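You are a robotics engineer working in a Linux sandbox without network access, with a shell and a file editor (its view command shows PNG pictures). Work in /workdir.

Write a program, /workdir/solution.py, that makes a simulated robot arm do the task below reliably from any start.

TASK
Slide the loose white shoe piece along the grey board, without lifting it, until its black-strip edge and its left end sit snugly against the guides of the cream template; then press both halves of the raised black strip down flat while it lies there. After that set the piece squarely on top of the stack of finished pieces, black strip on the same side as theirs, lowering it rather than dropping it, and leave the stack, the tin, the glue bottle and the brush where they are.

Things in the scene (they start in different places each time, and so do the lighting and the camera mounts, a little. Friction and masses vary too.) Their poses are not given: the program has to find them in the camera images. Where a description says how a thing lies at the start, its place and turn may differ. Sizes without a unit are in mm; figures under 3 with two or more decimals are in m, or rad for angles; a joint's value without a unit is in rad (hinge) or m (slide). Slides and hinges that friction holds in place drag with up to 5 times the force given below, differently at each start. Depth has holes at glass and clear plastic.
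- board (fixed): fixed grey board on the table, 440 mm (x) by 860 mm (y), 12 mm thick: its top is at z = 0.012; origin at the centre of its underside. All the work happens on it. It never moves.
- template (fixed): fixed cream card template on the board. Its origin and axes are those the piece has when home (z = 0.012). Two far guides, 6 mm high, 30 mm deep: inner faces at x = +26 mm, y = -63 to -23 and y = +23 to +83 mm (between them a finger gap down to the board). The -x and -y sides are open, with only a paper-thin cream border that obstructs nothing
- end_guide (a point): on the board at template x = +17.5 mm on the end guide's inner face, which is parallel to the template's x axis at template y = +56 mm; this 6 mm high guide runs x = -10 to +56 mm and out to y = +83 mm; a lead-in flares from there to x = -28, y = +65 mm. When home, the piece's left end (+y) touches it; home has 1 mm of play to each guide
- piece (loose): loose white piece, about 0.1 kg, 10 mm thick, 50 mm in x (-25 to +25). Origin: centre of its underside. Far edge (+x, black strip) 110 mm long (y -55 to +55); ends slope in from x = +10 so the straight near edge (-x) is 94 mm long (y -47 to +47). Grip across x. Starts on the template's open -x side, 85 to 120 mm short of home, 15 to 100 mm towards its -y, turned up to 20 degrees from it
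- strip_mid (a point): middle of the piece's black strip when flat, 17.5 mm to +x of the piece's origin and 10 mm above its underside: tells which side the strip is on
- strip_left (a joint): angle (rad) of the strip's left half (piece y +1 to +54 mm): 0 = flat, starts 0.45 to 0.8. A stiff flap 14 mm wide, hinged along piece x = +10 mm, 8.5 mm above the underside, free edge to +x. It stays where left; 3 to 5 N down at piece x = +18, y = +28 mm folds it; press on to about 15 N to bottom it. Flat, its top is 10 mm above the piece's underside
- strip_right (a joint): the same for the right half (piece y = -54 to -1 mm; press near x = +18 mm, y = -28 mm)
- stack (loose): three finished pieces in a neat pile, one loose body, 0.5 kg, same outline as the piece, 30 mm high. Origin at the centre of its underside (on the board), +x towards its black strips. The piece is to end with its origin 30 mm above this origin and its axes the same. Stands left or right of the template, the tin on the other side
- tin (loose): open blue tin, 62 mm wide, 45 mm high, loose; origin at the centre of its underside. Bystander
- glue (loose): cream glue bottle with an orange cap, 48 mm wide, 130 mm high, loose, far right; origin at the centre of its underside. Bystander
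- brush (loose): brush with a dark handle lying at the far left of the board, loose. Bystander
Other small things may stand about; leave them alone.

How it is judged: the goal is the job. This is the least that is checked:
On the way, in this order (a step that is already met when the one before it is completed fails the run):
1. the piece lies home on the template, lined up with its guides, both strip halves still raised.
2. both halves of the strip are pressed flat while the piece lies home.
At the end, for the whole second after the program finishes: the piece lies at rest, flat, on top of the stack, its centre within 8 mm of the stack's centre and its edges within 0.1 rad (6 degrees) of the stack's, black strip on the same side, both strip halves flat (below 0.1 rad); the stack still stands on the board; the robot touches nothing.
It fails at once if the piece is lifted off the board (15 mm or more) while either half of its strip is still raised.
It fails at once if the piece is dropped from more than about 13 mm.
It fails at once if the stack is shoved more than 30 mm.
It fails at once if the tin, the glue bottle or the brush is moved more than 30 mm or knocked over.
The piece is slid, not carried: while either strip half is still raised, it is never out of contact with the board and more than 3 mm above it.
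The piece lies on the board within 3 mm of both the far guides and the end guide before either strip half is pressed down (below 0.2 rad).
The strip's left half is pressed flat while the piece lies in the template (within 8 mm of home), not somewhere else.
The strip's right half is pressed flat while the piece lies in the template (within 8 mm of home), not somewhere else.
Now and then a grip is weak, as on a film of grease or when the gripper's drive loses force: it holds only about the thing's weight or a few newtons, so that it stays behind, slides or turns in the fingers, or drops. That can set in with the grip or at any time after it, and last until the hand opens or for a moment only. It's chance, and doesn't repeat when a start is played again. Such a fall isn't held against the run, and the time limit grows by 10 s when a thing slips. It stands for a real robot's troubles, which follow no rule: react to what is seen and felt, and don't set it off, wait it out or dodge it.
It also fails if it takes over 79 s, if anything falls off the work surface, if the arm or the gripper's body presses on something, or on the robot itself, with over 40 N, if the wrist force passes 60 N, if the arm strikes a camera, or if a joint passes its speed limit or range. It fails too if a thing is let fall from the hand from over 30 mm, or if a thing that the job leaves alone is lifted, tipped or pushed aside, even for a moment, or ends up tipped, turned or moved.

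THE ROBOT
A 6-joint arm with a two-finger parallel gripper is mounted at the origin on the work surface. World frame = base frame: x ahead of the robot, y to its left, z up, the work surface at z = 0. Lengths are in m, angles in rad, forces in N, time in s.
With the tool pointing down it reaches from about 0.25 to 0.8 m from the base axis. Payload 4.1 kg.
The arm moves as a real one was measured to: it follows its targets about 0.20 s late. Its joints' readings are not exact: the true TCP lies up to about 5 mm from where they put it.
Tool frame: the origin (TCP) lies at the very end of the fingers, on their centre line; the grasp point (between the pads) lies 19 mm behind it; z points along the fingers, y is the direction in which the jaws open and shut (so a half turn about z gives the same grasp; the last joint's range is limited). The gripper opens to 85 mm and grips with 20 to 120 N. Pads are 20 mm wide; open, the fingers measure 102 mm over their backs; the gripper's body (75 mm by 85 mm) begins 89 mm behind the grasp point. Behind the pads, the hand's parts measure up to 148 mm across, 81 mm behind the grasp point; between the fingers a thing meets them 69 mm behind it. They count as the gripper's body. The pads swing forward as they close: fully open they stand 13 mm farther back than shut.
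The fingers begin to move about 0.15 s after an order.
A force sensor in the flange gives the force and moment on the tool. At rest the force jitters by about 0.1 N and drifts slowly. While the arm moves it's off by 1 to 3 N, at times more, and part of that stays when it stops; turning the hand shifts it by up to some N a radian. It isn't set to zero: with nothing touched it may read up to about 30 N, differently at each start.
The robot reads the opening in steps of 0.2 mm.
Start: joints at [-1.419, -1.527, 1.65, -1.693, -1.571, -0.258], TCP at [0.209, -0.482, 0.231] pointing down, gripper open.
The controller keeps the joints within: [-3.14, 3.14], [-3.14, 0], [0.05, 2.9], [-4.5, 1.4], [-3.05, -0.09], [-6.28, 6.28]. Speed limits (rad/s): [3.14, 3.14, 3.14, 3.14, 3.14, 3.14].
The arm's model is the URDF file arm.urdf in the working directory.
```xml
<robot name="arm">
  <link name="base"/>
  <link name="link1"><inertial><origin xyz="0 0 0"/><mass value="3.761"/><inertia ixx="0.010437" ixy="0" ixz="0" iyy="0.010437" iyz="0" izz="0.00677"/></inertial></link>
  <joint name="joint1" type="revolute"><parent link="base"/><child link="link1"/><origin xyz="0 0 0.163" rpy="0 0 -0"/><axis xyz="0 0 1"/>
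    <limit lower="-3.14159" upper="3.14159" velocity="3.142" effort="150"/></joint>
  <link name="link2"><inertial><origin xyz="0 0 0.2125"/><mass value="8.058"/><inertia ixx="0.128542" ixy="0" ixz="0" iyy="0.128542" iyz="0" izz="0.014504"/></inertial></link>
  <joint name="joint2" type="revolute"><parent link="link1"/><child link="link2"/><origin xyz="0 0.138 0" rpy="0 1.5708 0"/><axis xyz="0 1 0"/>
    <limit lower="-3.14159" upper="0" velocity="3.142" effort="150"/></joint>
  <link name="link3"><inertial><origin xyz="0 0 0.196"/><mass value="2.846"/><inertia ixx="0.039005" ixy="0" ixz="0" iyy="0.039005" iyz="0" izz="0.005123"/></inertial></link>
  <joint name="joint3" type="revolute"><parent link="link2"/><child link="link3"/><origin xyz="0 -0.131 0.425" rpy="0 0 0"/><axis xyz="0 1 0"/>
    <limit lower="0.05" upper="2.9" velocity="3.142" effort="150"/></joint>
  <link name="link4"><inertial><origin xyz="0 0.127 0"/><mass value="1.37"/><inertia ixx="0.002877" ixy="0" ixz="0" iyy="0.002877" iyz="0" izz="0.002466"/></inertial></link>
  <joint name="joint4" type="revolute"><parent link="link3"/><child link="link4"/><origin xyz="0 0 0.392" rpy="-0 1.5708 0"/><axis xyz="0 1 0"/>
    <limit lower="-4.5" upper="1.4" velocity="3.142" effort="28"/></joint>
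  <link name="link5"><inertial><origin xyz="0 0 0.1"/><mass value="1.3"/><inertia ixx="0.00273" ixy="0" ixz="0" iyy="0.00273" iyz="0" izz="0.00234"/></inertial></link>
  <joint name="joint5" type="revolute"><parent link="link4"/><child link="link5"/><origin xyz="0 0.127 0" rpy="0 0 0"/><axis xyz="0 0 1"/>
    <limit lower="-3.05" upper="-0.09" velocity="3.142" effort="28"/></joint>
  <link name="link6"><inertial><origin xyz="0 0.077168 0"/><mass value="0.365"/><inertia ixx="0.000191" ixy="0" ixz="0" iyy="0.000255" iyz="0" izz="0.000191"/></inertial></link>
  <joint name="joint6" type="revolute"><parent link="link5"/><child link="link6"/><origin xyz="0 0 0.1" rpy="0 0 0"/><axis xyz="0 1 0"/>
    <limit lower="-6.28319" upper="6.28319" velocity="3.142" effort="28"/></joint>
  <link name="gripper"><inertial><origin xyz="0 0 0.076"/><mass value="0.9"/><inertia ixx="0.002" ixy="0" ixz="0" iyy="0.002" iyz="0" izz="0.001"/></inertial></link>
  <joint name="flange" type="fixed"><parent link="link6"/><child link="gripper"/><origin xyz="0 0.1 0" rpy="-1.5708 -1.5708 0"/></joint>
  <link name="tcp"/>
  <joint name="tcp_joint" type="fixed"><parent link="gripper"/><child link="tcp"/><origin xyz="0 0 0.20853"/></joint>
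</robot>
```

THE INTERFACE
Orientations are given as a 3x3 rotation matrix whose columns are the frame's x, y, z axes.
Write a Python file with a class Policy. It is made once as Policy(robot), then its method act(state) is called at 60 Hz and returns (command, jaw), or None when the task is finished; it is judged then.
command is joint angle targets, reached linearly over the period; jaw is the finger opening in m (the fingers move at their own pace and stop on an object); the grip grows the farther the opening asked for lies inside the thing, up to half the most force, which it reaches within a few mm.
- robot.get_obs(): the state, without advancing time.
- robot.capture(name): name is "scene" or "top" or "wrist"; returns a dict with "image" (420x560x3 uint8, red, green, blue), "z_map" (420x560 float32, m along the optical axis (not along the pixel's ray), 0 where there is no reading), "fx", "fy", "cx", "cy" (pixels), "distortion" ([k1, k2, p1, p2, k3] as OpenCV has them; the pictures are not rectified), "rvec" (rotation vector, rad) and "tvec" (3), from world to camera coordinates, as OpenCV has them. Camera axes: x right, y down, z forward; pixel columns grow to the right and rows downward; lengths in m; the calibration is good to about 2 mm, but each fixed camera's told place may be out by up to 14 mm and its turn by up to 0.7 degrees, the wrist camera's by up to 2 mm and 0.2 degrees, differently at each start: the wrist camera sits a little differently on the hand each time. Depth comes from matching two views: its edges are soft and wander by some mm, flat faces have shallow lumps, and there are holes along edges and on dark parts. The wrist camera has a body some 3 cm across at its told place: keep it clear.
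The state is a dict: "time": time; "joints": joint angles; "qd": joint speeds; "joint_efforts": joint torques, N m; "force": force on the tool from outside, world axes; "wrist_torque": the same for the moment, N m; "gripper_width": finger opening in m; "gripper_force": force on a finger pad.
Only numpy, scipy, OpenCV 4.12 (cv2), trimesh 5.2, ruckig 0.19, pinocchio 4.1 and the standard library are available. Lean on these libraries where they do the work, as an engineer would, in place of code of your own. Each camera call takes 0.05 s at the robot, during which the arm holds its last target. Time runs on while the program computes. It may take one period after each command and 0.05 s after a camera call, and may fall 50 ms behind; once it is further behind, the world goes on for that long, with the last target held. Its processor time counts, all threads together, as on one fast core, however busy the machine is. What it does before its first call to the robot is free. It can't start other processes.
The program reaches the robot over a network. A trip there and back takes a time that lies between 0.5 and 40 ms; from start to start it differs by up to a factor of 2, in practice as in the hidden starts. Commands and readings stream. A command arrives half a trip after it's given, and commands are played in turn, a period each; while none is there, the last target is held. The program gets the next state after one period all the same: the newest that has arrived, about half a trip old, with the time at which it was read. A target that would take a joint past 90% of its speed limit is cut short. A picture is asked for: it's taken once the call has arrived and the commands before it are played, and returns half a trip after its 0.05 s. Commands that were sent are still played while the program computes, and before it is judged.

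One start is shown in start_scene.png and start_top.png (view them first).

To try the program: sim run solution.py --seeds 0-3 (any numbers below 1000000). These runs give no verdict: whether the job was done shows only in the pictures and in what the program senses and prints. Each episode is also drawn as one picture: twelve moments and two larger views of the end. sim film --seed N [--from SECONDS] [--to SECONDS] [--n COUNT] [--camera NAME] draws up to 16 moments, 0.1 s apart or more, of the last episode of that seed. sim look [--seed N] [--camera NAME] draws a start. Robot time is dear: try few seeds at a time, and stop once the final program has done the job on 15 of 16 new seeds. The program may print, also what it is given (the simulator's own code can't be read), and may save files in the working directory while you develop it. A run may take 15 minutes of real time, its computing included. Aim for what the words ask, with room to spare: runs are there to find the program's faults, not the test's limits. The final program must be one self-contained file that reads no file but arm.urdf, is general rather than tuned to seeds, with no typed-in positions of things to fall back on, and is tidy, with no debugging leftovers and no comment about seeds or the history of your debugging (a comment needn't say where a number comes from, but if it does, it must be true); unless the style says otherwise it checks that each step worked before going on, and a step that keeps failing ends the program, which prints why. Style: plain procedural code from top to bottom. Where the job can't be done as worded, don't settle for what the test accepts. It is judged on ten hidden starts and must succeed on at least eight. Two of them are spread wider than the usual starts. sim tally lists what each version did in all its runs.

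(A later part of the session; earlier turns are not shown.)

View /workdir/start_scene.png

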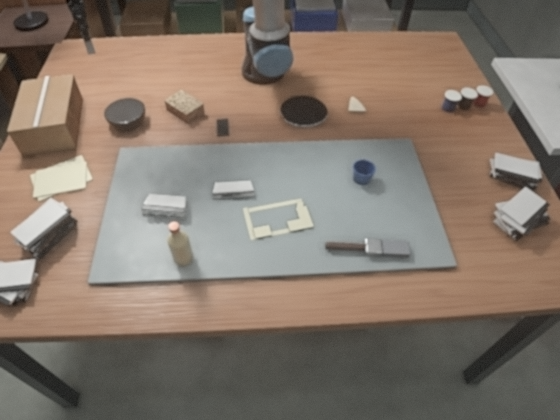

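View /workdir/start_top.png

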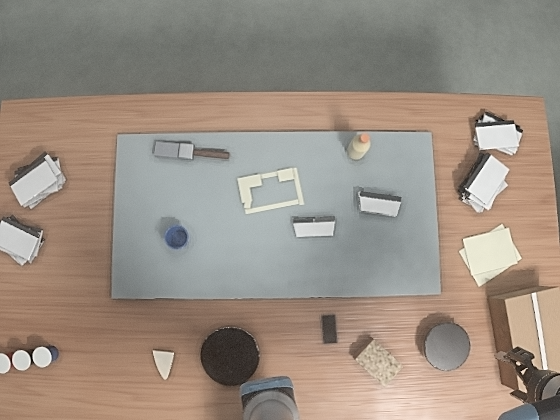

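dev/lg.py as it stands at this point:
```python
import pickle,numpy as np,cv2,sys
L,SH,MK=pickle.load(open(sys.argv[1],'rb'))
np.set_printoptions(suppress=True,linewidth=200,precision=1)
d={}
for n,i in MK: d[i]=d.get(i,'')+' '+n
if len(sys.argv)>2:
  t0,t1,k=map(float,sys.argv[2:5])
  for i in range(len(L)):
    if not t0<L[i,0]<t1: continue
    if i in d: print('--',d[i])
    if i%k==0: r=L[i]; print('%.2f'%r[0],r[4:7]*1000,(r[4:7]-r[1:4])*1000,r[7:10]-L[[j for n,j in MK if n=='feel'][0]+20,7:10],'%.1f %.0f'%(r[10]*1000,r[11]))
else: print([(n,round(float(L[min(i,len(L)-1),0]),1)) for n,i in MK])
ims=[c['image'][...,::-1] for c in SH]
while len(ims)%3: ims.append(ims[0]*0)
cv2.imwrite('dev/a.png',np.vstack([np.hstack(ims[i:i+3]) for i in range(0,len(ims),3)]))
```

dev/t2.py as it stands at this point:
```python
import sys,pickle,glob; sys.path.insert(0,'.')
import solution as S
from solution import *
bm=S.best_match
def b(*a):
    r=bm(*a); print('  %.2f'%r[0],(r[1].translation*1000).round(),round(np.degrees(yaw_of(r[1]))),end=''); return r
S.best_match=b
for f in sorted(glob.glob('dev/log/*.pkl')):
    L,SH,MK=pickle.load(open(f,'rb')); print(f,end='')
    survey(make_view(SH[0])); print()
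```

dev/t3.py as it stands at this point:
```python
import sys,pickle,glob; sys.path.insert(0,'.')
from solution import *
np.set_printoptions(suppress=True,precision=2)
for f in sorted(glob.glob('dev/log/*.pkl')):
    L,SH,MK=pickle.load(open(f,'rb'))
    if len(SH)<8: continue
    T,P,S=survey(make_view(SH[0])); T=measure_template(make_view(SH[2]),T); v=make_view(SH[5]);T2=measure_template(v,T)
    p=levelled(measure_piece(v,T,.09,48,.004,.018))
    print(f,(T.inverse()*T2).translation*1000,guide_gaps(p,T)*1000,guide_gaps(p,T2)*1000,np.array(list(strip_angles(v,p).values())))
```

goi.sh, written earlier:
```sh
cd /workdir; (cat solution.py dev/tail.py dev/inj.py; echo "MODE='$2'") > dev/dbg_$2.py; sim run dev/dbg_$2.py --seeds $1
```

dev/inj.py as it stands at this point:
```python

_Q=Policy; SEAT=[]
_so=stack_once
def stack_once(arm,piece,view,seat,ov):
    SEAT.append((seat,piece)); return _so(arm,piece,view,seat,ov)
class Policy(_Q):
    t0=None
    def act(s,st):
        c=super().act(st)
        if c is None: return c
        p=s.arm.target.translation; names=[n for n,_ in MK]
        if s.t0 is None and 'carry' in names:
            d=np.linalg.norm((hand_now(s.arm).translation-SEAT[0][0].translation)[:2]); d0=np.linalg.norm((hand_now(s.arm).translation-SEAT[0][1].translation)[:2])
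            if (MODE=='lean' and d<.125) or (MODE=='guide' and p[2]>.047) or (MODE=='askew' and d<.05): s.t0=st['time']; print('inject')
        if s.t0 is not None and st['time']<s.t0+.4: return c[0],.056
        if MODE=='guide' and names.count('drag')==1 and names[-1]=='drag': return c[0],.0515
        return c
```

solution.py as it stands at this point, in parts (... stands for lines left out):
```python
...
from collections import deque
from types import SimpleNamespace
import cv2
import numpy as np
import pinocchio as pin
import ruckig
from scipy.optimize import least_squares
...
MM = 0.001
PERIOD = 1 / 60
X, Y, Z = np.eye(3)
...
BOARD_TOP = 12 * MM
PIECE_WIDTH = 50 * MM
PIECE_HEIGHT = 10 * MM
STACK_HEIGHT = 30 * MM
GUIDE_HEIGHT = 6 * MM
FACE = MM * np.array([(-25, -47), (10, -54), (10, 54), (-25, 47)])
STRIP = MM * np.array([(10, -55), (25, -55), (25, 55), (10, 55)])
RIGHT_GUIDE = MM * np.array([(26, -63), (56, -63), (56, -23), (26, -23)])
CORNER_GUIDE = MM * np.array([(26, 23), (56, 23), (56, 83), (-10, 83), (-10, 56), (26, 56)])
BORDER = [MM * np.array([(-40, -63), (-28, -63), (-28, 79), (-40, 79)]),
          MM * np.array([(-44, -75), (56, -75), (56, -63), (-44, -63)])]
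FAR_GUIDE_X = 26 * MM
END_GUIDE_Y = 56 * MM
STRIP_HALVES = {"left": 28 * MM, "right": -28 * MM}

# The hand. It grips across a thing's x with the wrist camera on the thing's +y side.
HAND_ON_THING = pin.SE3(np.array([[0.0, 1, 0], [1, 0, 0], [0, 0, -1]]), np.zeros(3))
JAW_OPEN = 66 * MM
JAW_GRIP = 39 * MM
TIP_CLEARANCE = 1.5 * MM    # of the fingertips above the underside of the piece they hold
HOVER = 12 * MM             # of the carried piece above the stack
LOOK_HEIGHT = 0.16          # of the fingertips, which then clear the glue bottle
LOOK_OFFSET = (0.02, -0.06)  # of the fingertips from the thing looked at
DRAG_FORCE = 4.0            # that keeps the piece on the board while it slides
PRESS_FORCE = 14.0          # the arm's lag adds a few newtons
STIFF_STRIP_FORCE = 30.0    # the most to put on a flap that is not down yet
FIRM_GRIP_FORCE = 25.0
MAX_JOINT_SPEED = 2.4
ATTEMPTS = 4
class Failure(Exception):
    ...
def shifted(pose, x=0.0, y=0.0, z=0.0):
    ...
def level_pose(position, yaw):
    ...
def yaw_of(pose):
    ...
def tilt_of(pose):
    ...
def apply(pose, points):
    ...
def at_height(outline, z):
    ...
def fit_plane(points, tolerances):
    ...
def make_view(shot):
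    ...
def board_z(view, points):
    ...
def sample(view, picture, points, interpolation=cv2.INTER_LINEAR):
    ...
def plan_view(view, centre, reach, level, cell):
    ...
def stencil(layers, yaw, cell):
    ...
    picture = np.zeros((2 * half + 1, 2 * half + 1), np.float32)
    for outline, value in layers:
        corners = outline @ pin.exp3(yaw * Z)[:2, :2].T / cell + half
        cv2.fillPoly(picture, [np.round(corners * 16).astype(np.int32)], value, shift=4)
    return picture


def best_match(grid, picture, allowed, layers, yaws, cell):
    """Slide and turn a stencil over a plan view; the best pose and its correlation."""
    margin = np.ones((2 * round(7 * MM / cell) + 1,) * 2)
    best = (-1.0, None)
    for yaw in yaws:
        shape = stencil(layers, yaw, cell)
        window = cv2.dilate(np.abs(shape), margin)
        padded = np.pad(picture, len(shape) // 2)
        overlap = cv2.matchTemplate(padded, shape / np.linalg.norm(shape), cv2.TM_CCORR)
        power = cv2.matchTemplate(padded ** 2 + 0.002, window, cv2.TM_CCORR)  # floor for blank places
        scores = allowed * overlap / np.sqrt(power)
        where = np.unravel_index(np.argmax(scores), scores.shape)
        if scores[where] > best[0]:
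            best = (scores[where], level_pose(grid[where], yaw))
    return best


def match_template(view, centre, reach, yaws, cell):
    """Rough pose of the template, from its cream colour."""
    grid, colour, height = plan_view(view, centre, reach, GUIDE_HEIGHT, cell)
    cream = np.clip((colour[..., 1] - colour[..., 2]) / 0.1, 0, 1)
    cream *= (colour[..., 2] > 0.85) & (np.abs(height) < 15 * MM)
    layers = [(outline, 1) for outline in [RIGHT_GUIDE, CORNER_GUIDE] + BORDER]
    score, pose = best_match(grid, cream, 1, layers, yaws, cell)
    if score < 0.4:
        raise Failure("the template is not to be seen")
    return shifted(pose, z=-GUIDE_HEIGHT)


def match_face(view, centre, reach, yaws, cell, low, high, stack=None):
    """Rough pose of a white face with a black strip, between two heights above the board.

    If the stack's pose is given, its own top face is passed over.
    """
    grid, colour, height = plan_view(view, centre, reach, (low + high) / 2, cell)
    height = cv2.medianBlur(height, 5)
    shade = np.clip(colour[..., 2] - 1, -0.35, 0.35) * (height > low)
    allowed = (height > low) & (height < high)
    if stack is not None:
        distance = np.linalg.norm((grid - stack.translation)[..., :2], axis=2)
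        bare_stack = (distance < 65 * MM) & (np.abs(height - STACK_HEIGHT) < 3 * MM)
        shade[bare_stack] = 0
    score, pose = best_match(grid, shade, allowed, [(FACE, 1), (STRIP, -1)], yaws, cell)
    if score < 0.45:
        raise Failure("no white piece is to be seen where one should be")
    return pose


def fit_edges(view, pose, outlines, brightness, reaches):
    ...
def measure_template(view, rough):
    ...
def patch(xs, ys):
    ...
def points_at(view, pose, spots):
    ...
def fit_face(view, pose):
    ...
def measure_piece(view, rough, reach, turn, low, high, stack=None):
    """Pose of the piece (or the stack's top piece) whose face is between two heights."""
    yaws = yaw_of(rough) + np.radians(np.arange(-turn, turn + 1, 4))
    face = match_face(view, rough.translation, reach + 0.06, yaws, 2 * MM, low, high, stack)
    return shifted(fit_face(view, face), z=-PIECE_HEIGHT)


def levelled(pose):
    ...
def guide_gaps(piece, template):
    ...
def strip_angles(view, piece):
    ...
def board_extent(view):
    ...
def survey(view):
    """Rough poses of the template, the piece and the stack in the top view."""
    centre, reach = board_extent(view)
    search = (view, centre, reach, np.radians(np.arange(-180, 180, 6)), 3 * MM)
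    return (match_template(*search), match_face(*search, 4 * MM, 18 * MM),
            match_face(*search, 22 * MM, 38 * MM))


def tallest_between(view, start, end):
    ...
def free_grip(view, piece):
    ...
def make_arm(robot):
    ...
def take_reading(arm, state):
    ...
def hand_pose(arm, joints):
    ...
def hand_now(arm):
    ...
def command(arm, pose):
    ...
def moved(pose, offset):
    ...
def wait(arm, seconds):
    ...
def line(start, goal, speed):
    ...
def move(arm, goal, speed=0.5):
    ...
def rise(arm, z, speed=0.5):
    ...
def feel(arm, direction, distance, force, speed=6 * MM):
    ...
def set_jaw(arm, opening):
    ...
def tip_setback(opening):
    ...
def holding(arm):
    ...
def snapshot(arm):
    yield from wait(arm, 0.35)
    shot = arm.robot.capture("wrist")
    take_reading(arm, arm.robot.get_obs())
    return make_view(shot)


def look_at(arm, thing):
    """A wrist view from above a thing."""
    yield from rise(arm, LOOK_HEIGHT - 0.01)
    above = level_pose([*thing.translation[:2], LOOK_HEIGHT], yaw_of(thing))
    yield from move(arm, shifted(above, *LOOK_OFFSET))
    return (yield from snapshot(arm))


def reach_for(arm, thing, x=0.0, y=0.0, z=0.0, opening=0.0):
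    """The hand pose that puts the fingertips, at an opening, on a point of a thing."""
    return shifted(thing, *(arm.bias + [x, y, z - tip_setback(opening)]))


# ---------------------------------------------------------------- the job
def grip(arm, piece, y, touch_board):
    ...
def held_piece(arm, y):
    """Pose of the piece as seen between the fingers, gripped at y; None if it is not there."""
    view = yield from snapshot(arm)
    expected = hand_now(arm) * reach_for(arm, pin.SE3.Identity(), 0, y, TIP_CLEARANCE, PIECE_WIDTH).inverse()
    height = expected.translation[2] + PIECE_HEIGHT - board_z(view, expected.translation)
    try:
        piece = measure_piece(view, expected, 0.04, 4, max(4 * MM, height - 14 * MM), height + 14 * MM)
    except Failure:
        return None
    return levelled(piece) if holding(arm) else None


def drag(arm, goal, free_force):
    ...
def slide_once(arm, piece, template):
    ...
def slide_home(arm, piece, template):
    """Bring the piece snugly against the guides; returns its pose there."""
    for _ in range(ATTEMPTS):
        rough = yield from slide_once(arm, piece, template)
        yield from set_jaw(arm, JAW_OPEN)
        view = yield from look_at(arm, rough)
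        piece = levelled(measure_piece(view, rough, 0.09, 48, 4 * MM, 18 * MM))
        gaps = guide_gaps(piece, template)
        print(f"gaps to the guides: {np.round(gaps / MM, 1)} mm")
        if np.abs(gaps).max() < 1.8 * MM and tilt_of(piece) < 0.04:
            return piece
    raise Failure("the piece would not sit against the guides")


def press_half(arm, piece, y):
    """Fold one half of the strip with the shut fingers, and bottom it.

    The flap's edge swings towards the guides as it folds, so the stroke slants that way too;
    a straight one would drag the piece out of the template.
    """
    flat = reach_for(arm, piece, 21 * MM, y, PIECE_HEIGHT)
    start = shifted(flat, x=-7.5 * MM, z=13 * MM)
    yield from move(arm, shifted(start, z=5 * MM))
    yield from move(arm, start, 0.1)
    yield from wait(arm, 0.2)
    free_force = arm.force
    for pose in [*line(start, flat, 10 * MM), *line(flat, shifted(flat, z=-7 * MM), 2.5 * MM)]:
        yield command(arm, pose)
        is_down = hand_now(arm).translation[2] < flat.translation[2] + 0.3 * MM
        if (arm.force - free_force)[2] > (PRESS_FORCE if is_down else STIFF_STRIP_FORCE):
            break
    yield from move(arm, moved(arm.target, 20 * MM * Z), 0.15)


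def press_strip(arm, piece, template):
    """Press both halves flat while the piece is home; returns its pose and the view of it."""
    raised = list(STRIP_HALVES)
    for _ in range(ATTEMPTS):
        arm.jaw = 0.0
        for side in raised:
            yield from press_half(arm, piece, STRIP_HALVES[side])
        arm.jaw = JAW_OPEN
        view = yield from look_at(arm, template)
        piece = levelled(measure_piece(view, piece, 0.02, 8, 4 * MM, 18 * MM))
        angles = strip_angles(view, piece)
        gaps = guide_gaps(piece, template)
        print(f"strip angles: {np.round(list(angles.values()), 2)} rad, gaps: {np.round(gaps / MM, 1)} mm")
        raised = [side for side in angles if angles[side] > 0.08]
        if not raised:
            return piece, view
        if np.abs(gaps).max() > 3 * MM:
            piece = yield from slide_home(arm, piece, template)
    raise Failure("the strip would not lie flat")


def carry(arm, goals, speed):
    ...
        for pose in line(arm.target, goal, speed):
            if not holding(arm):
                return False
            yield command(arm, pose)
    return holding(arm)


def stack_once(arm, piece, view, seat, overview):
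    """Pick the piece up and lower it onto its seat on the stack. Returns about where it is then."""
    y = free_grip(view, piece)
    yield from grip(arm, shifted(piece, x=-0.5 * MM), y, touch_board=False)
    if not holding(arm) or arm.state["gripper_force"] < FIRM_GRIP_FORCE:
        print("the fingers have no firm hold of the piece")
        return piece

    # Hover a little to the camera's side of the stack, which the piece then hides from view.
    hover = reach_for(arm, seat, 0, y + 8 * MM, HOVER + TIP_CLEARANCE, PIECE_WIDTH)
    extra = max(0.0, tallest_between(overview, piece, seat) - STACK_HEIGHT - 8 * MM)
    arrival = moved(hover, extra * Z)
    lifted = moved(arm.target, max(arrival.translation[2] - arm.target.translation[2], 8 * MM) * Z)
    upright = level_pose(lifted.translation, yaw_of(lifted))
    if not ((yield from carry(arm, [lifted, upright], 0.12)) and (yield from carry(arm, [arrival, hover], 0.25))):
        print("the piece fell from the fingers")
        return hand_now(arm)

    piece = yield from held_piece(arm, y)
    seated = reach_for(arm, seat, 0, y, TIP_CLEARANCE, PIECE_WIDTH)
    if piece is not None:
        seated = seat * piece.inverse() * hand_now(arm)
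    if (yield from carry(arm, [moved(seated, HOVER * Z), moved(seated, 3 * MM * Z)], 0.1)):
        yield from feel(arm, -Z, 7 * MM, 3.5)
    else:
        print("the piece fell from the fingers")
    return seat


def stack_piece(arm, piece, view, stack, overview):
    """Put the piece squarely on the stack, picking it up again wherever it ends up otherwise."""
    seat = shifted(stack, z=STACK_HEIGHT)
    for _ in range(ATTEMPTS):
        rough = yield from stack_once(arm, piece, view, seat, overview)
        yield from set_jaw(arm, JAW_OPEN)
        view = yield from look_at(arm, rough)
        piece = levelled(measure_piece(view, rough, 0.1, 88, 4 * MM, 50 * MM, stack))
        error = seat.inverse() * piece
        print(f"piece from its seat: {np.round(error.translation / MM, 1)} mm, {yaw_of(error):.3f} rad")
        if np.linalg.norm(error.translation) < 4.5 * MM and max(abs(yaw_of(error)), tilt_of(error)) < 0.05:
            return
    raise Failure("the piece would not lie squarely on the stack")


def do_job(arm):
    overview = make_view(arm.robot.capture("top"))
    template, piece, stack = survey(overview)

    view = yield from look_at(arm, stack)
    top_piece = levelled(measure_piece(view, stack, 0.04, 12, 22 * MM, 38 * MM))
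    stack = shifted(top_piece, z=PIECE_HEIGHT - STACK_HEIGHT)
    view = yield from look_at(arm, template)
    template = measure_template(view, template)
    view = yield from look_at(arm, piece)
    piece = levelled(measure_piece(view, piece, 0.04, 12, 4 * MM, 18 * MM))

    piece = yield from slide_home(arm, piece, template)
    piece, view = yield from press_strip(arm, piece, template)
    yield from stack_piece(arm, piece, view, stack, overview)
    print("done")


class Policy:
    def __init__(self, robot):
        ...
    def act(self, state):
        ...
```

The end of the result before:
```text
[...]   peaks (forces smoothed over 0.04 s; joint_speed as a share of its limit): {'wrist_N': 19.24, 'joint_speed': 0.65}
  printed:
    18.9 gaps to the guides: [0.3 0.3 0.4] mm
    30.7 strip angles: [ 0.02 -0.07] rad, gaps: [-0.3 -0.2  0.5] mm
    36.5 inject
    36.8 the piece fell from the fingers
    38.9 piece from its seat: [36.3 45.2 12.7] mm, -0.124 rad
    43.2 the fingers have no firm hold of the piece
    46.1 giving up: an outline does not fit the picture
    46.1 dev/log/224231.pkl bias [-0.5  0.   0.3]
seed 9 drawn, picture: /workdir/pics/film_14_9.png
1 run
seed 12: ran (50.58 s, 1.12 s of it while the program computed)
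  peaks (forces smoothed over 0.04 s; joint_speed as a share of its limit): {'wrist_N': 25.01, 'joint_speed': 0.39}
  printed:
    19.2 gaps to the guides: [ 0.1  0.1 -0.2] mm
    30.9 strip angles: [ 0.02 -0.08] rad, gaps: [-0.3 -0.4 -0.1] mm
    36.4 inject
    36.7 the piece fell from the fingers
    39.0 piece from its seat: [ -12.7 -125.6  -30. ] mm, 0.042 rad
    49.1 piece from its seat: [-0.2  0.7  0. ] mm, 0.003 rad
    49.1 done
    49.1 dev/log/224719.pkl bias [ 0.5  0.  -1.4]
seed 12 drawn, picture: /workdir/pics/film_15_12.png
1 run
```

```bash
cd /workdir; python3 dev/lg.py dev/log/224231.pkl 39 44 6; python3 - <<'E'
import pickle,cv2,numpy as np
L,SH,MK=pickle.load(open('dev/log/224231.pkl','rb'))
cv2.imwrite('dev/a.png',cv2.resize(np.hstack([c['image'][40:300,130:430,::-1] for c in SH[-2:]]),None,fx=2.5,fy=2.5))
E
sim film --seed 9 --from 36 --to 45 --n 12 --camera wrist
```

View /workdir/dev/a.png

```text
--  grip
39.14 [ 476.1 -282.2  160. ] [-0.1  0.  -0. ] [ 0.5  1.5 -0.8] 65.9 0
39.24 [ 476.1 -282.3  160. ] [ 0.1 -0.8  1. ] [ 0.3  1.3 -0.8] 65.9 0
39.34 [ 476.1 -282.1  159.7] [ 0.7 -4.7  5.8] [ 0.8  1.  -0.6] 65.9 0
39.44 [ 476.1 -280.8  157.9] [  2.  -11.2  13.7] [ 1.   0.1 -0.4] 65.9 0
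39.54 [ 475.9 -277.1  152.7] [  3.2 -16.7  20. ] [ 0.8  0.5 -1.3] 65.9 0
39.64 [ 475.1 -270.6  143.3] [  3.3 -16.5  18.4] [ 0.7 -0.9 -0.3] 65.9 0
39.74 [ 473.8 -263.5  133.9] [  3.1 -15.7  16.8] [ 0.3  1.7 -1.9] 65.9 0
39.84 [ 472.9 -257.   125.4] [  3.1 -15.4  16.2] [ 0.1  1.  -1.1] 65.9 0
39.94 [ 472.  -250.6  117.2] [  3.2 -15.4  15.9] [-0.1  1.3 -0.6] 65.9 0
40.04 [ 471.2 -244.6  109. ] [  3.3 -15.6  15.5] [ 0.9  1.3 -0.7] 65.9 0
40.14 [ 470.4 -238.6  100.7] [  3.5 -15.7  14.7] [ 0.3  0.5 -0.2] 65.9 0
40.24 [ 469.6 -232.8   92.5] [  3.6 -15.4  13.3] [ 0.1  0.4 -1.3] 65.9 0
40.34 [ 468.8 -227.1   84.5] [  3.4 -14.2  11. ] [-0.   0.7 -1.4] 65.9 0
40.44 [ 467.8 -221.7   77.6] [  3.  -12.4   8.6] [ 0.1  0.7 -1.5] 65.9 0
40.54 [ 466.8 -216.7   72.2] [  2.4 -10.    6.4] [ 1.3  1.7 -3. ] 65.9 0
40.64 [ 465.9 -212.4   68.1] [ 1.9 -8.3  5.5] [ 1.5  0.1 -2. ] 65.9 0
40.74 [ 465.1 -208.9   64.7] [ 1.2 -4.9  2.4] [ 1.2  0.6 -2.6] 65.9 0
40.84 [ 464.4 -206.2   62.7] [-0.1 -2.1  0.7] [ 1.   0.7 -2.7] 65.9 0
40.94 [ 464.2 -204.9   62.1] [-2.9 -0.   1.8] [ 1.   0.4 -2.1] 65.9 0
41.04 [ 465.1 -204.6   61.5] [-6.6  1.6  4. ] [ 0.6  0.3 -1.6] 65.9 0
41.14 [ 467.6 -205.1   60. ] [-8.7  2.3  5.4] [ 0.9  0.6 -0.9] 65.9 0
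41.24 [ 471.3 -206.2   57.7] [-7.7  2.1  4.8] [ 0.5  0.8 -1.8] 65.9 0
41.34 [ 475.  -207.2   55.3] [-4.6  1.2  2.8] [ 0.8  0.8 -2.6] 65.9 0
--  feel
41.44 [ 477.6 -207.9   53.8] [-2.   0.5  1.3] [ 0.7  1.5 -1.9] 65.9 0
41.54 [ 478.8 -208.2   53. ] [-0.8  0.2  0.5] [ 0.7  1.3 -1.9] 65.9 0
41.64 [ 479.3 -208.3   52.6] [-0.3  0.1  0.2] [ 0.7  1.2 -1.9] 65.9 0
41.74 [ 479.5 -208.4   52.6] [-0.1  0.   0.1] [ 0.5  1.1 -1.7] 65.9 0
41.84 [ 479.6 -208.4   52.5] [-0.7  0.2  0.4] [ 0.5  1.1 -1.8] 65.9 0
41.94 [ 479.8 -208.5   52.4] [-1.1  0.3  0.7] [ 0.4  1.  -1.8] 65.9 0
42.04 [ 480.3 -208.6   52.1] [-1.3  0.4  0.8] [ 0.4  1.2 -2.1] 65.9 0
42.14 [ 480.9 -208.8   51.7] [-1.4  0.4  0.9] [ 0.3  1.1 -1.7] 65.9 0
42.24 [ 481.5 -209.    51.3] [-1.4  0.4  0.9] [ 0.4  1.4 -1.8] 65.9 0
42.34 [ 482.1 -209.2   50.9] [-0.8  0.2  0.5] [ 0.6  0.9 -2.1] 65.9 0
42.44 [ 482.6 -209.3   50.6] [-0.3  0.1  0.2] [ 0.6  1.1 -1.6] 65.9 0
42.54 [ 482.8 -209.3   50.5] [-0.1  0.1  0.1] [ 0.6  1.1 -1.9] 65.9 0
42.64 [ 482.9 -209.3   50.5] [-0.1  0.   0. ] [ 0.6  1.1 -1.7] 65.9 0
--  set_jaw
42.74 [ 482.9 -209.3   50.4] [-0.  0.  0.] [ 0.5  0.9 -1.8] 65.9 0
42.84 [ 482.9 -209.4   50.4] [-0.  0.  0.] [ 0.5  1.  -1.8] 65.9 0
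42.94 [ 482.9 -209.3   50.4] [0. 0. 0.] [ 0.7  1.  -2. ] 62.5 0
43.04 [ 482.9 -209.4   50.4] [ 0.  0. -0.] [ 0.6  1.  -1.9] 47.5 0
43.14 [ 482.9 -209.4   50.4] [-0. -0.  0.] [ 0.6  1.2 -1.8] 39.0 0
--  set_jaw
43.24 [ 482.9 -209.4   50.4] [ 0. -0.  0.] [ 0.7  1.  -1.7] 39.0 0
43.34 [ 482.9 -209.3   50.4] [-0.   0.1 -0. ] [ 0.6  1.1 -1.9] 39.0 0
43.44 [ 482.9 -209.3   50.4] [ 0.  0. -0.] [ 0.6  1.  -1.7] 42.6 0
43.54 [ 482.9 -209.4   50.4] [ 0. -0.  0.] [ 0.2  1.  -1.8] 57.3 0
43.64 [ 482.9 -209.4   50.4] [-0.  0. -0.] [ 0.5  1.  -1.9] 65.9 0
--  look_at
43.74 [ 482.9 -209.3   50.4] [-0.  0. -0.] [ 0.6  1.  -1.9] 65.9 0
43.84 [ 482.9 -209.3   50.4] [ 0.   0.  -3.3] [ 0.5  1.1 -1.9] 65.9 0
43.94 [ 482.9 -209.4   51.1] [ -0.   -0.  -18.6] [ 0.8  1.  -2.8] 65.9 0
picture: /workdir/pics/part_0_9.png
```

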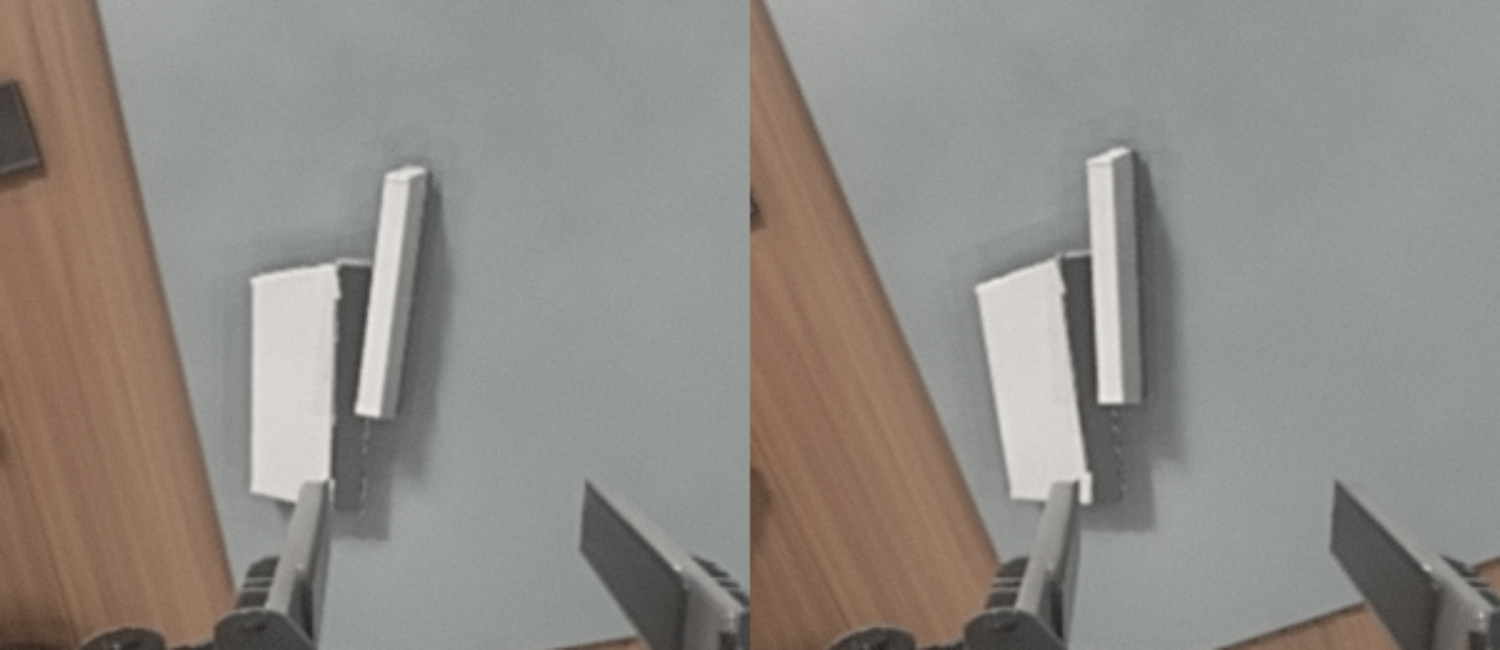

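```bash
cd /workdir; python3 - <<'E'
s=open('solution.py').read()
def rep(a,b):
    global s
    assert s.count(a)==1,(s.count(a),a); s=s.replace(a,b)
i=s.index("    # Hover a little"); j=s.index('        print("the piece fell from the fingers")\n        return hand_now')
s=s[:i]+'''    lift, way = carrying_route(arm, piece, y, seat, overview)
    if not ((yield from carry(arm, lift, 0.12)) and (yield from carry(arm, way, 0.25))):
'''+s[j:]
rep('''def stack_once(''','''def carrying_route(arm, piece, y, seat, overview):
    """Hand poses that lift and level the piece gripped at y, and those on to above the stack.

    The way comes in over the stack's end, because a piece that fell on its side could end up on
    edge. It stops a little to the camera's side, where the piece hides the stack's white face.
    """
    side = (seat.inverse() * piece).translation[1]
    places = [shifted(seat, y=np.clip(side, -0.125, 0.125)), shifted(seat, y=8 * MM)]
    tallest = max(tallest_between(overview, piece, places[0]), tallest_between(overview, *places))
    extra = max(0.0, tallest - STACK_HEIGHT - 8 * MM)
    way = [reach_for(arm, place, 0, y, HOVER + TIP_CLEARANCE + extra, PIECE_WIDTH) for place in places]
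    lifted = moved(arm.target, max(way[0].translation[2] - arm.target.translation[2], 8 * MM) * Z)
    return [lifted, level_pose(lifted.translation, yaw_of(lifted))], way + [moved(way[1], -extra * Z)]


def stack_once(''')
rep('''    y = free_grip(view, piece)
''','''    if tilt_of(piece) > 0.65:
        raise Failure("the piece lies too steeply to be picked up")
    y = free_grip(view, piece)
''')
rep("flat.translation[2] + 0.3 * MM","flat.translation[2] - 0.2 * MM")
open('solution.py','w').write(s)
E
sed -i "s/d<.125/d<.098/; s/'askew' and d<.05/'askew' and d<.06/" dev/inj.py; sh dev/goi.sh 9 lean; sh dev/goi.sh 13 lean; sh dev/goi.sh 14 askew
```

```text
seed 9: ran (56.38 s, 1.11 s of it while the program computed)
  peaks (forces smoothed over 0.04 s; joint_speed as a share of its limit): {'wrist_N': 18.84, 'joint_speed': 0.41}
  printed:
    18.8 gaps to the guides: [0.3 0.3 0.4] mm
    30.6 strip angles: [ 0.02 -0.08] rad, gaps: [-0.3 -0.2  0.5] mm
    34.5 the piece fell from the fingers
    36.6 piece from its seat: [189.7 338.2 -30.2] mm, 0.329 rad
    43.1 inject
    43.4 the piece fell from the fingers
    45.4 piece from its seat: [ 0.4 36.   0.2] mm, 0.008 rad
    54.9 piece from its seat: [ 0.5 -0.2  0.1] mm, 0.003 rad
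    54.9 done
    54.9 dev/log/225706.pkl bias [-0.5  0.   0.4]
seed 9 drawn, picture: /workdir/pics/film_16_9.png
1 run
seed 13: ran (49.43 s, 0.99 s of it while the program computed)
  peaks (forces smoothed over 0.04 s; joint_speed as a share of its limit): {'wrist_N': 22.75, 'joint_speed': 0.39}
  printed:
    18.8 gaps to the guides: [0.  0.4 0.2] mm
    30.4 strip angles: [ 0.04 -0.04] rad, gaps: [-0.6 -0.1  0.2] mm
    35.9 inject
    36.1 the piece fell from the fingers
    38.4 piece from its seat: [  0.3 -36.1   0.2] mm, -0.010 rad
    47.9 piece from its seat: [-0.1  0.4  0.1] mm, 0.001 rad
    47.9 done
    47.9 dev/log/226227.pkl bias [-0.9  0.   0.4]
seed 13 drawn, picture: /workdir/pics/film_17_13.png
1 run
seed 14: ran (48.65 s, 1.17 s of it while the program computed)
  peaks (forces smoothed over 0.04 s; joint_speed as a share of its limit): {'wrist_N': 21.36, 'joint_speed': 0.42}
  printed:
    18.1 gaps to the guides: [0.4 0.2 0. ] mm
    29.5 strip angles: [ 0.01 -0.06] rad, gaps: [-0.4  0.   0. ] mm
    35.4 inject
    35.7 the piece fell from the fingers
    37.9 piece from its seat: [-0.1 -9.4  0.2] mm, -0.002 rad
    47.1 piece from its seat: [-0.5  0.9  0.1] mm, 0.002 rad
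    47.1 done
    47.1 dev/log/226664.pkl bias [-0.4  0.   0.6]
seed 14 drawn, picture: /workdir/pics/film_18_14.png
1 run
```

```bash
cd /workdir; sed -i "s/d<.098/d<.119/" dev/inj.py; sh dev/goi.sh 15-16 lean
```

```text
seed 15: ran (51.46 s, 1.09 s of it while the program computed)
  peaks (forces smoothed over 0.04 s; joint_speed as a share of its limit): {'wrist_N': 21.5, 'joint_speed': 0.34}
  printed:
    19.5 gaps to the guides: [ 0.2  0.3 -0.2] mm
    31.1 strip angles: [-0.01 -0.06] rad, gaps: [-0.3 -0.1 -0.2] mm
    37.0 inject
    37.2 the piece fell from the fingers
    39.5 piece from its seat: [ -14.2 -109.9  -29.9] mm, -0.016 rad
    49.9 piece from its seat: [ 0.1  0.4 -0. ] mm, 0.002 rad
    49.9 done
    49.9 dev/log/227251.pkl bias [ 2.1  0.  -1.2]
seed 16: ran (40.17 s, 0.68 s of it while the program computed)
  peaks (forces smoothed over 0.04 s; joint_speed as a share of its limit): {'wrist_N': 27.12, 'joint_speed': 0.4}
  printed:
    19.1 gaps to the guides: [ 0.2  0.  -0.1] mm
    30.4 strip angles: [ 0.01 -0.06] rad, gaps: [-0.4 -0.5 -0. ] mm
    36.1 inject
    36.4 the piece fell from the fingers
    38.7 giving up: an outline does not fit the picture
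    38.7 dev/log/227138.pkl bias [ 0.6  0.  -1.5]
seed 15 drawn, picture: /workdir/pics/film_20_15.png
seed 16 drawn, picture: /workdir/pics/film_20_16.png
2 run
```

```bash
cd /workdir; cat > dev/t6.py <<'E'
import sys,pickle,glob; sys.path.insert(0,'.')
import solution as S_
from solution import *
np.set_printoptions(suppress=True,precision=1)
L,SH,MK=pickle.load(open(sys.argv[1],'rb'))
T,P,S=survey(make_view(SH[0])); st=shifted(levelled(measure_piece(make_view(SH[1]),S,.04,12,.022,.038)),z=-.02)
v=make_view(SH[-1]); out=[]
fe=S_.fit_edges
def draw(p):
    im=cv2.resize(SH[-1]['image'][...,::-1],None,fx=3,fy=3)
    uv=cv2.projectPoints(apply(p,at_height(FACE,0)),v.rvec,v.tvec,v.matrix,v.distortion)[0]
    cv2.polylines(im,[np.round(uv*3+1).astype(np.int32)],True,(0,0,255)); out.append(im[100:900,650:1150]); print((st.inverse()*p).translation*1000,np.degrees(tilt_of(p)))
def f(view,p,*a):
    draw(p); return fe(view,p,*a)
S_.fit_edges=f
try: draw(shifted(measure_piece(v,level_pose(L[-1,1:4]+[-.02,.06,0],yaw_of(st)),.1,88,.004,.05,st),z=.01))
except Failure as e: print(e)
out.append(cv2.resize(cv2.applyColorMap(np.clip(np.nan_to_num(v.height)/.06*255,0,255).astype(np.uint8),cv2.COLORMAP_TURBO),None,fx=3,fy=3)[100:900,650:1150])
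cv2.imwrite('dev/a.png',np.hstack(out))
E
python3 dev/t6.py dev/log/227138.pkl
```

View /workdir/dev/a.png

```text
[  1.1 -93.5  26.4] 18.925242097882624
an outline does not fit the picture
```

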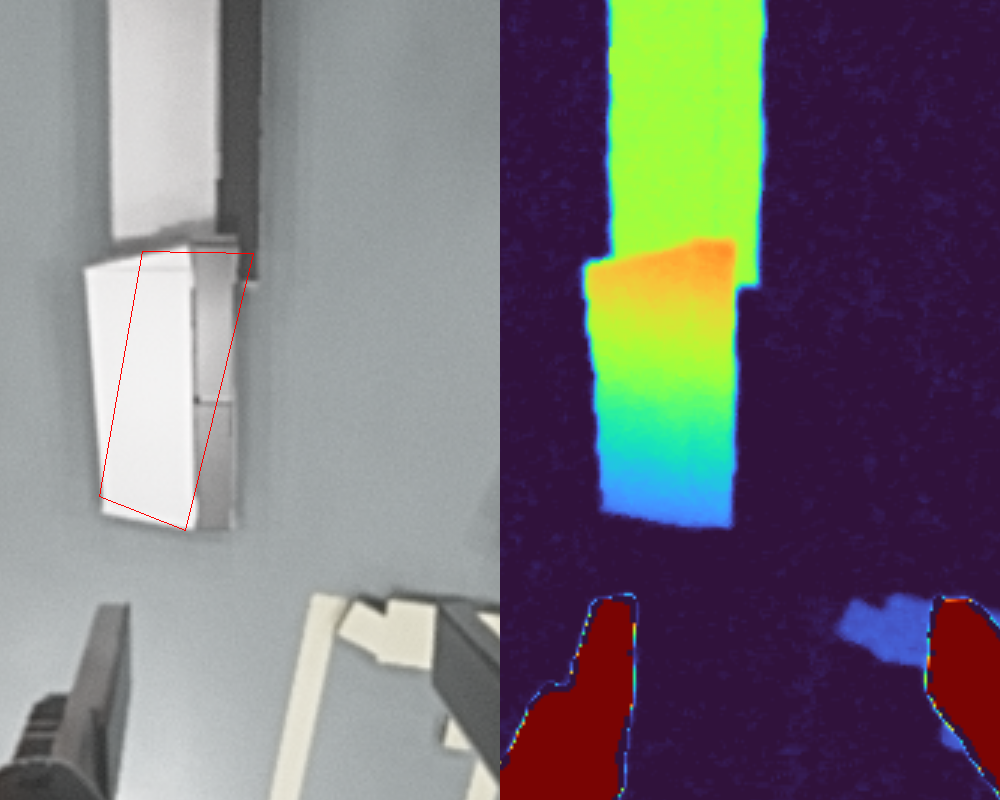

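```bash
cd /workdir; python3 - <<'E'
s=open('solution.py').read()
def rep(a,b):
    global s
    assert s.count(a)==1,(s.count(a),a); s=s.replace(a,b)
i=s.index("def best_match"); j=s.index("def match_template")
s=s[:i]+'''def correlate(picture, shape, cell):
    """How well a stencil, with a blank margin round it, agrees with a picture at each cell."""
    window = cv2.dilate(np.abs(shape), np.ones((2 * round(7 * MM / cell) + 1,) * 2))
    padded = np.pad(picture, len(shape) // 2)
    overlap = cv2.matchTemplate(padded, shape / np.linalg.norm(shape), cv2.TM_CCORR)
    power = cv2.matchTemplate(padded ** 2 + 0.002, window, cv2.TM_CCORR)  # never zero where blank
    return overlap / np.sqrt(power)


def best_match(grid, cues, allowed, yaws, cell):
    """The score and pose at which (picture, stencil layers) cues agree best in a plan view."""
    best = (-1.0, None)
    for yaw in yaws:
        scores = allowed * np.mean([correlate(picture, stencil(layers, yaw, cell), cell)
                                    for picture, layers in cues], axis=0)
        where = np.unravel_index(np.argmax(scores), scores.shape)
        if scores[where] > best[0]:
            best = (scores[where], level_pose(grid[where], yaw))
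    return best


'''+s[j:]
rep("best_match(grid, cream, 1, layers, yaws, cell)","best_match(grid, [(cream, layers)], 1, yaws, cell)")
i=s.index("    shade = np.clip(colour"); j=s.index("    if score < 0.45")
s=s[:i]+'''    raised = np.clip((height - low) / (5 * MM), 0, 1)
    if stack is not None:
        distance = np.linalg.norm((grid - stack.translation)[..., :2], axis=2)
        raised[(distance < 65 * MM) & (height < STACK_HEIGHT + 3 * MM)] = 0
    shade = np.clip(colour[..., 2] - 1, -0.35, 0.35) * (raised > 0)
    cues = [(shade, [(FACE, 1), (STRIP, -1)]), (raised, [(FACE, 1), (STRIP, 1)])]
    score, pose = best_match(grid, cues, (height > low) & (height < high), yaws, cell)
'''+s[j:]
rep("raised[(distance < 65 * MM) & (height < STACK_HEIGHT + 3 * MM)] = 0","raised[on_stack & (height < STACK_HEIGHT + 3 * MM)] = 0")
rep('''        distance = np.linalg.norm((grid - stack.translation)[..., :2], axis=2)
''','''        on_stack = (np.abs(apply(stack.inverse(), grid)[..., :2]) < [28 * MM, 58 * MM]).all(axis=2)
''')
rep("    return shifted(fit_face(view, face), z=-PIECE_HEIGHT)","    return levelled(shifted(fit_face(view, face), z=-PIECE_HEIGHT))")
i=s.index("def look_at"); j=s.index("def reach_for")
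s=s[:i]+'''def look_at(arm, rough, measure, *options):
    """Measure a thing from above, from another spot if need be. Returns its pose and the view."""
    yield from rise(arm, LOOK_HEIGHT - 0.01)
    above = level_pose([*rough.translation[:2], LOOK_HEIGHT], yaw_of(rough))
    for offset in LOOK_OFFSETS:
        yield from move(arm, shifted(above, *offset))
        try:
            view = yield from snapshot(arm)
            return measure(view, rough, *options), view
        except Failure as failure:
            reason = failure
    raise reason


'''+s[j:]
rep("LOOK_OFFSET = (0.02, -0.06)  # of the fingertips from the thing looked at","LOOK_OFFSETS = [(0.02, -0.06), (-0.02, -0.02), (0.04, -0.11)]  # of them from the thing looked at")
rep("return levelled(piece) if holding","return piece if holding")
rep('''        view = yield from look_at(arm, rough)
        piece = levelled(measure_piece(view, rough, 0.09, 48, 4 * MM, 18 * MM))
''','''        piece, _ = yield from look_at(arm, rough, measure_piece, 0.09, 48, *ON_BOARD)
''')
rep('''        view = yield from look_at(arm, template)
        piece = levelled(measure_piece(view, piece, 0.02, 8, 4 * MM, 18 * MM))
''','''        piece, view = yield from look_at(arm, piece, measure_piece, 0.02, 8, *ON_BOARD)
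''')
rep('''        view = yield from look_at(arm, rough)
        piece = levelled(measure_piece(view, rough, 0.1, 88, 4 * MM, 50 * MM, stack))
''','''        piece, view = yield from look_at(arm, rough, measure_piece, 0.1, 88, *ANYWHERE, stack)
''')
i=s.index("    view = yield from look_at(arm, stack)"); j=s.index("    piece = yield from slide_home(arm, piece, template)\n    piece, view")
s=s[:i]+'''    top_piece, _ = yield from look_at(arm, stack, measure_piece, 0.04, 12, *STACK_TOP)
    stack = shifted(top_piece, z=PIECE_HEIGHT - STACK_HEIGHT)
    template, _ = yield from look_at(arm, template, measure_template)
    piece, _ = yield from look_at(arm, piece, measure_piece, 0.04, 12, *ON_BOARD)

'''+s[j:]
rep('''    return (match_template(*search), match_face(*search, 4 * MM, 18 * MM),
            match_face(*search, 22 * MM, 38 * MM))''','''    return match_template(*search), match_face(*search, *ON_BOARD), match_face(*search, *STACK_TOP)''')
rep('''
# The hand.''','''
# Heights above the board between which a white face is looked for.
ON_BOARD = (4 * MM, 18 * MM)
STACK_TOP = (22 * MM, 38 * MM)
ANYWHERE = (4 * MM, 50 * MM)

# The hand.''')
rep('''    """Pose of the piece (or the stack's top piece) whose face is between two heights."""''','''    """Pose of a piece within a reach (m) and a turn (degrees) of a rough one, in a wrist view."""''')
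open('solution.py','w').write(s)
E
python3 dev/t2.py; python3 dev/t3.py; python3 dev/t6.py dev/log/224231.pkl;  python3 dev/t6.py dev/log/227138.pkl
```

View /workdir/dev/a.png

```text
dev/log/219382.pkl  0.92 [635. -60.  27.] -12  0.89 [542. -63.  32.] 0  0.84 [ 629. -222.   51.] -12
dev/log/219390.pkl  0.91 [547. 114.  15.] 12  0.91 [454.  30.  19.] 6  0.86 [502. 282.  41.] 0
dev/log/220619.pkl  0.92 [589.  14.  13.] -6  0.91 [466. -40.  18.] -24  0.84 [ 481. -217.   37.] -6
dev/log/220621.pkl  0.90 [605. 149.   4.] -12  0.88 [497.  98.   9.] -24  0.86 [575. 368.  29.] 0
dev/log/220622.pkl  0.91 [603.   7.  22.] 0  0.85 [519. -35.  27.] -6  0.89 [ 450. -284.   48.] 12
dev/log/220625.pkl  0.91 [584.  74.  25.] 0  0.88 [473.   5.  30.] -12  0.87 [ 431. -235.   51.] 0
dev/log/220971.pkl  0.91 [596. -56.  16.] -6  0.88 [488. -68.  20.] 6  0.89 [572. 217.  40.] -6
dev/log/220978.pkl  0.93 [575. -28.  26.] 6  0.89 [ 494. -103.   31.] 0  0.85 [ 527. -244.   50.] -6
dev/log/221359.pkl  0.92 [704.  29.  19.] 6  0.89 [611.  -1.  24.] 24  0.89 [ 446. -259.   42.] -12
dev/log/221900.pkl  0.90 [608. 115.  14.] -6  0.91 [497.  43.  18.] 6  0.87 [440. 232.  39.] -6
dev/log/222287.pkl  0.90 [568. -62.  14.] -12  0.92 [451. -59.  20.] -24  0.85 [505. 214.  38.] 0
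dev/log/224231.pkl  0.92 [704.  29.  19.] 6  0.89 [611.  -1.  24.] 24  0.89 [ 446. -259.   42.] -12
dev/log/224719.pkl  0.90 [565. -13.  13.] -6  0.88 [448. -79.  16.] -24  0.89 [559. 296.  39.] 0
dev/log/225706.pkl  0.92 [704.  29.  19.] 6  0.89 [611.  -1.  24.] 24  0.89 [ 446. -259.   42.] -12
dev/log/226227.pkl  0.91 [589. 150.  22.] -6  0.86 [469. 141.  26.] -24  0.83 [586. 333.  47.] 6
dev/log/226664.pkl  0.89 [577. 122.  25.] 6  0.89 [490.  56.  30.] 18  0.90 [421. 230.  49.] -12
dev/log/227138.pkl  0.91 [545. -61.  23.] -6  0.91 [ 443. -151.   28.] 12  0.87 [446. 188.  45.] 6
dev/log/227251.pkl  0.91 [625. -14.  19.] -12  0.87 [511. -83.  24.] -18  0.89 [427. 211.  45.] 12
dev/log/219382.pkl [ 0.11 -0.05 -0.05] [0.48 0.32 0.37] [0.58 0.44 0.33] [0.6  0.79]
dev/log/219390.pkl [0.07 0.15 0.1 ] [0.08 0.31 0.02] [0.06 0.47 0.13] [0.73 0.62]
dev/log/220619.pkl [-0.03 -0.08 -0.03] [0.23 0.13 0.1 ] [0.19 0.11 0.02] [0.79 0.52]
dev/log/220621.pkl [-0.02 -0.08  0.06] [0.54 0.47 0.24] [0.61 0.35 0.17] [0.67 0.63]
dev/log/220622.pkl [-0.1  -0.24 -0.03] [0.41 0.29 0.21] [ 0.23  0.27 -0.05] [0.66 0.46]
dev/log/220625.pkl [-0.02 -0.11 -0.05] [0.29 0.17 0.19] [0.16 0.26 0.05] [0.69 0.61]
dev/log/220971.pkl [ 0.02  0.05 -0.01] [ 0.3   0.09 -0.01] [0.29 0.14 0.03] [0.68 0.65]
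dev/log/220978.pkl [-0.02 -0.13 -0.07] [0.27 0.05 0.18] [0.23 0.06 0.04] [0.55 0.59]
dev/log/221900.pkl [-0.28  0.38 -0.26] [62.6  54.83 19.58] [62.23 54.6  20.01] [0.59 0.5 ]
dev/log/222287.pkl [ 0.15 -0.07 -0.01] [-0.26 -0.4  -0.53] [-0.14 -0.22 -0.61] [0.71 0.55]
dev/log/224231.pkl [ 0.11 -0.04 -0.01] [0.35 0.26 0.43] [0.42 0.4  0.38] [0.79 0.63]
dev/log/224719.pkl [-0.03  0.18  0.02] [ 0.09  0.11 -0.17] [-0.01  0.15 -0.02] [0.83 0.7 ]
dev/log/225706.pkl [ 0.1  -0.03 -0.03] [0.35 0.26 0.42] [0.41 0.4  0.38] [0.82 0.65]
dev/log/226227.pkl [-0.08  0.04 -0.01] [0.01 0.37 0.16] [-0.21  0.44  0.14] [0.83 0.44]
dev/log/226664.pkl [-0.13  0.03  0.1 ] [0.39 0.25 0.02] [0.19 0.19 0.03] [0.51 0.5 ]
dev/log/227138.pkl [-0.01  0.1  -0.04] [ 0.24  0.   -0.1 ] [ 0.14  0.09 -0.02] [0.64 0.69]
dev/log/227251.pkl [-0.32  0.01 -0.01] [ 0.24  0.26 -0.21] [-0.29  0.15 -0.3 ] [0.77 0.57]
[30.2 41.3 48.3] 48.45759157217879
an outline does not fit the picture
[ -6.3 -86.6  28.5] 19.071130180332524
[ -7.5 -94.3  25.8] 19.142301113081164
[ -7.5 -94.3  25.8] 19.142301113081164
```

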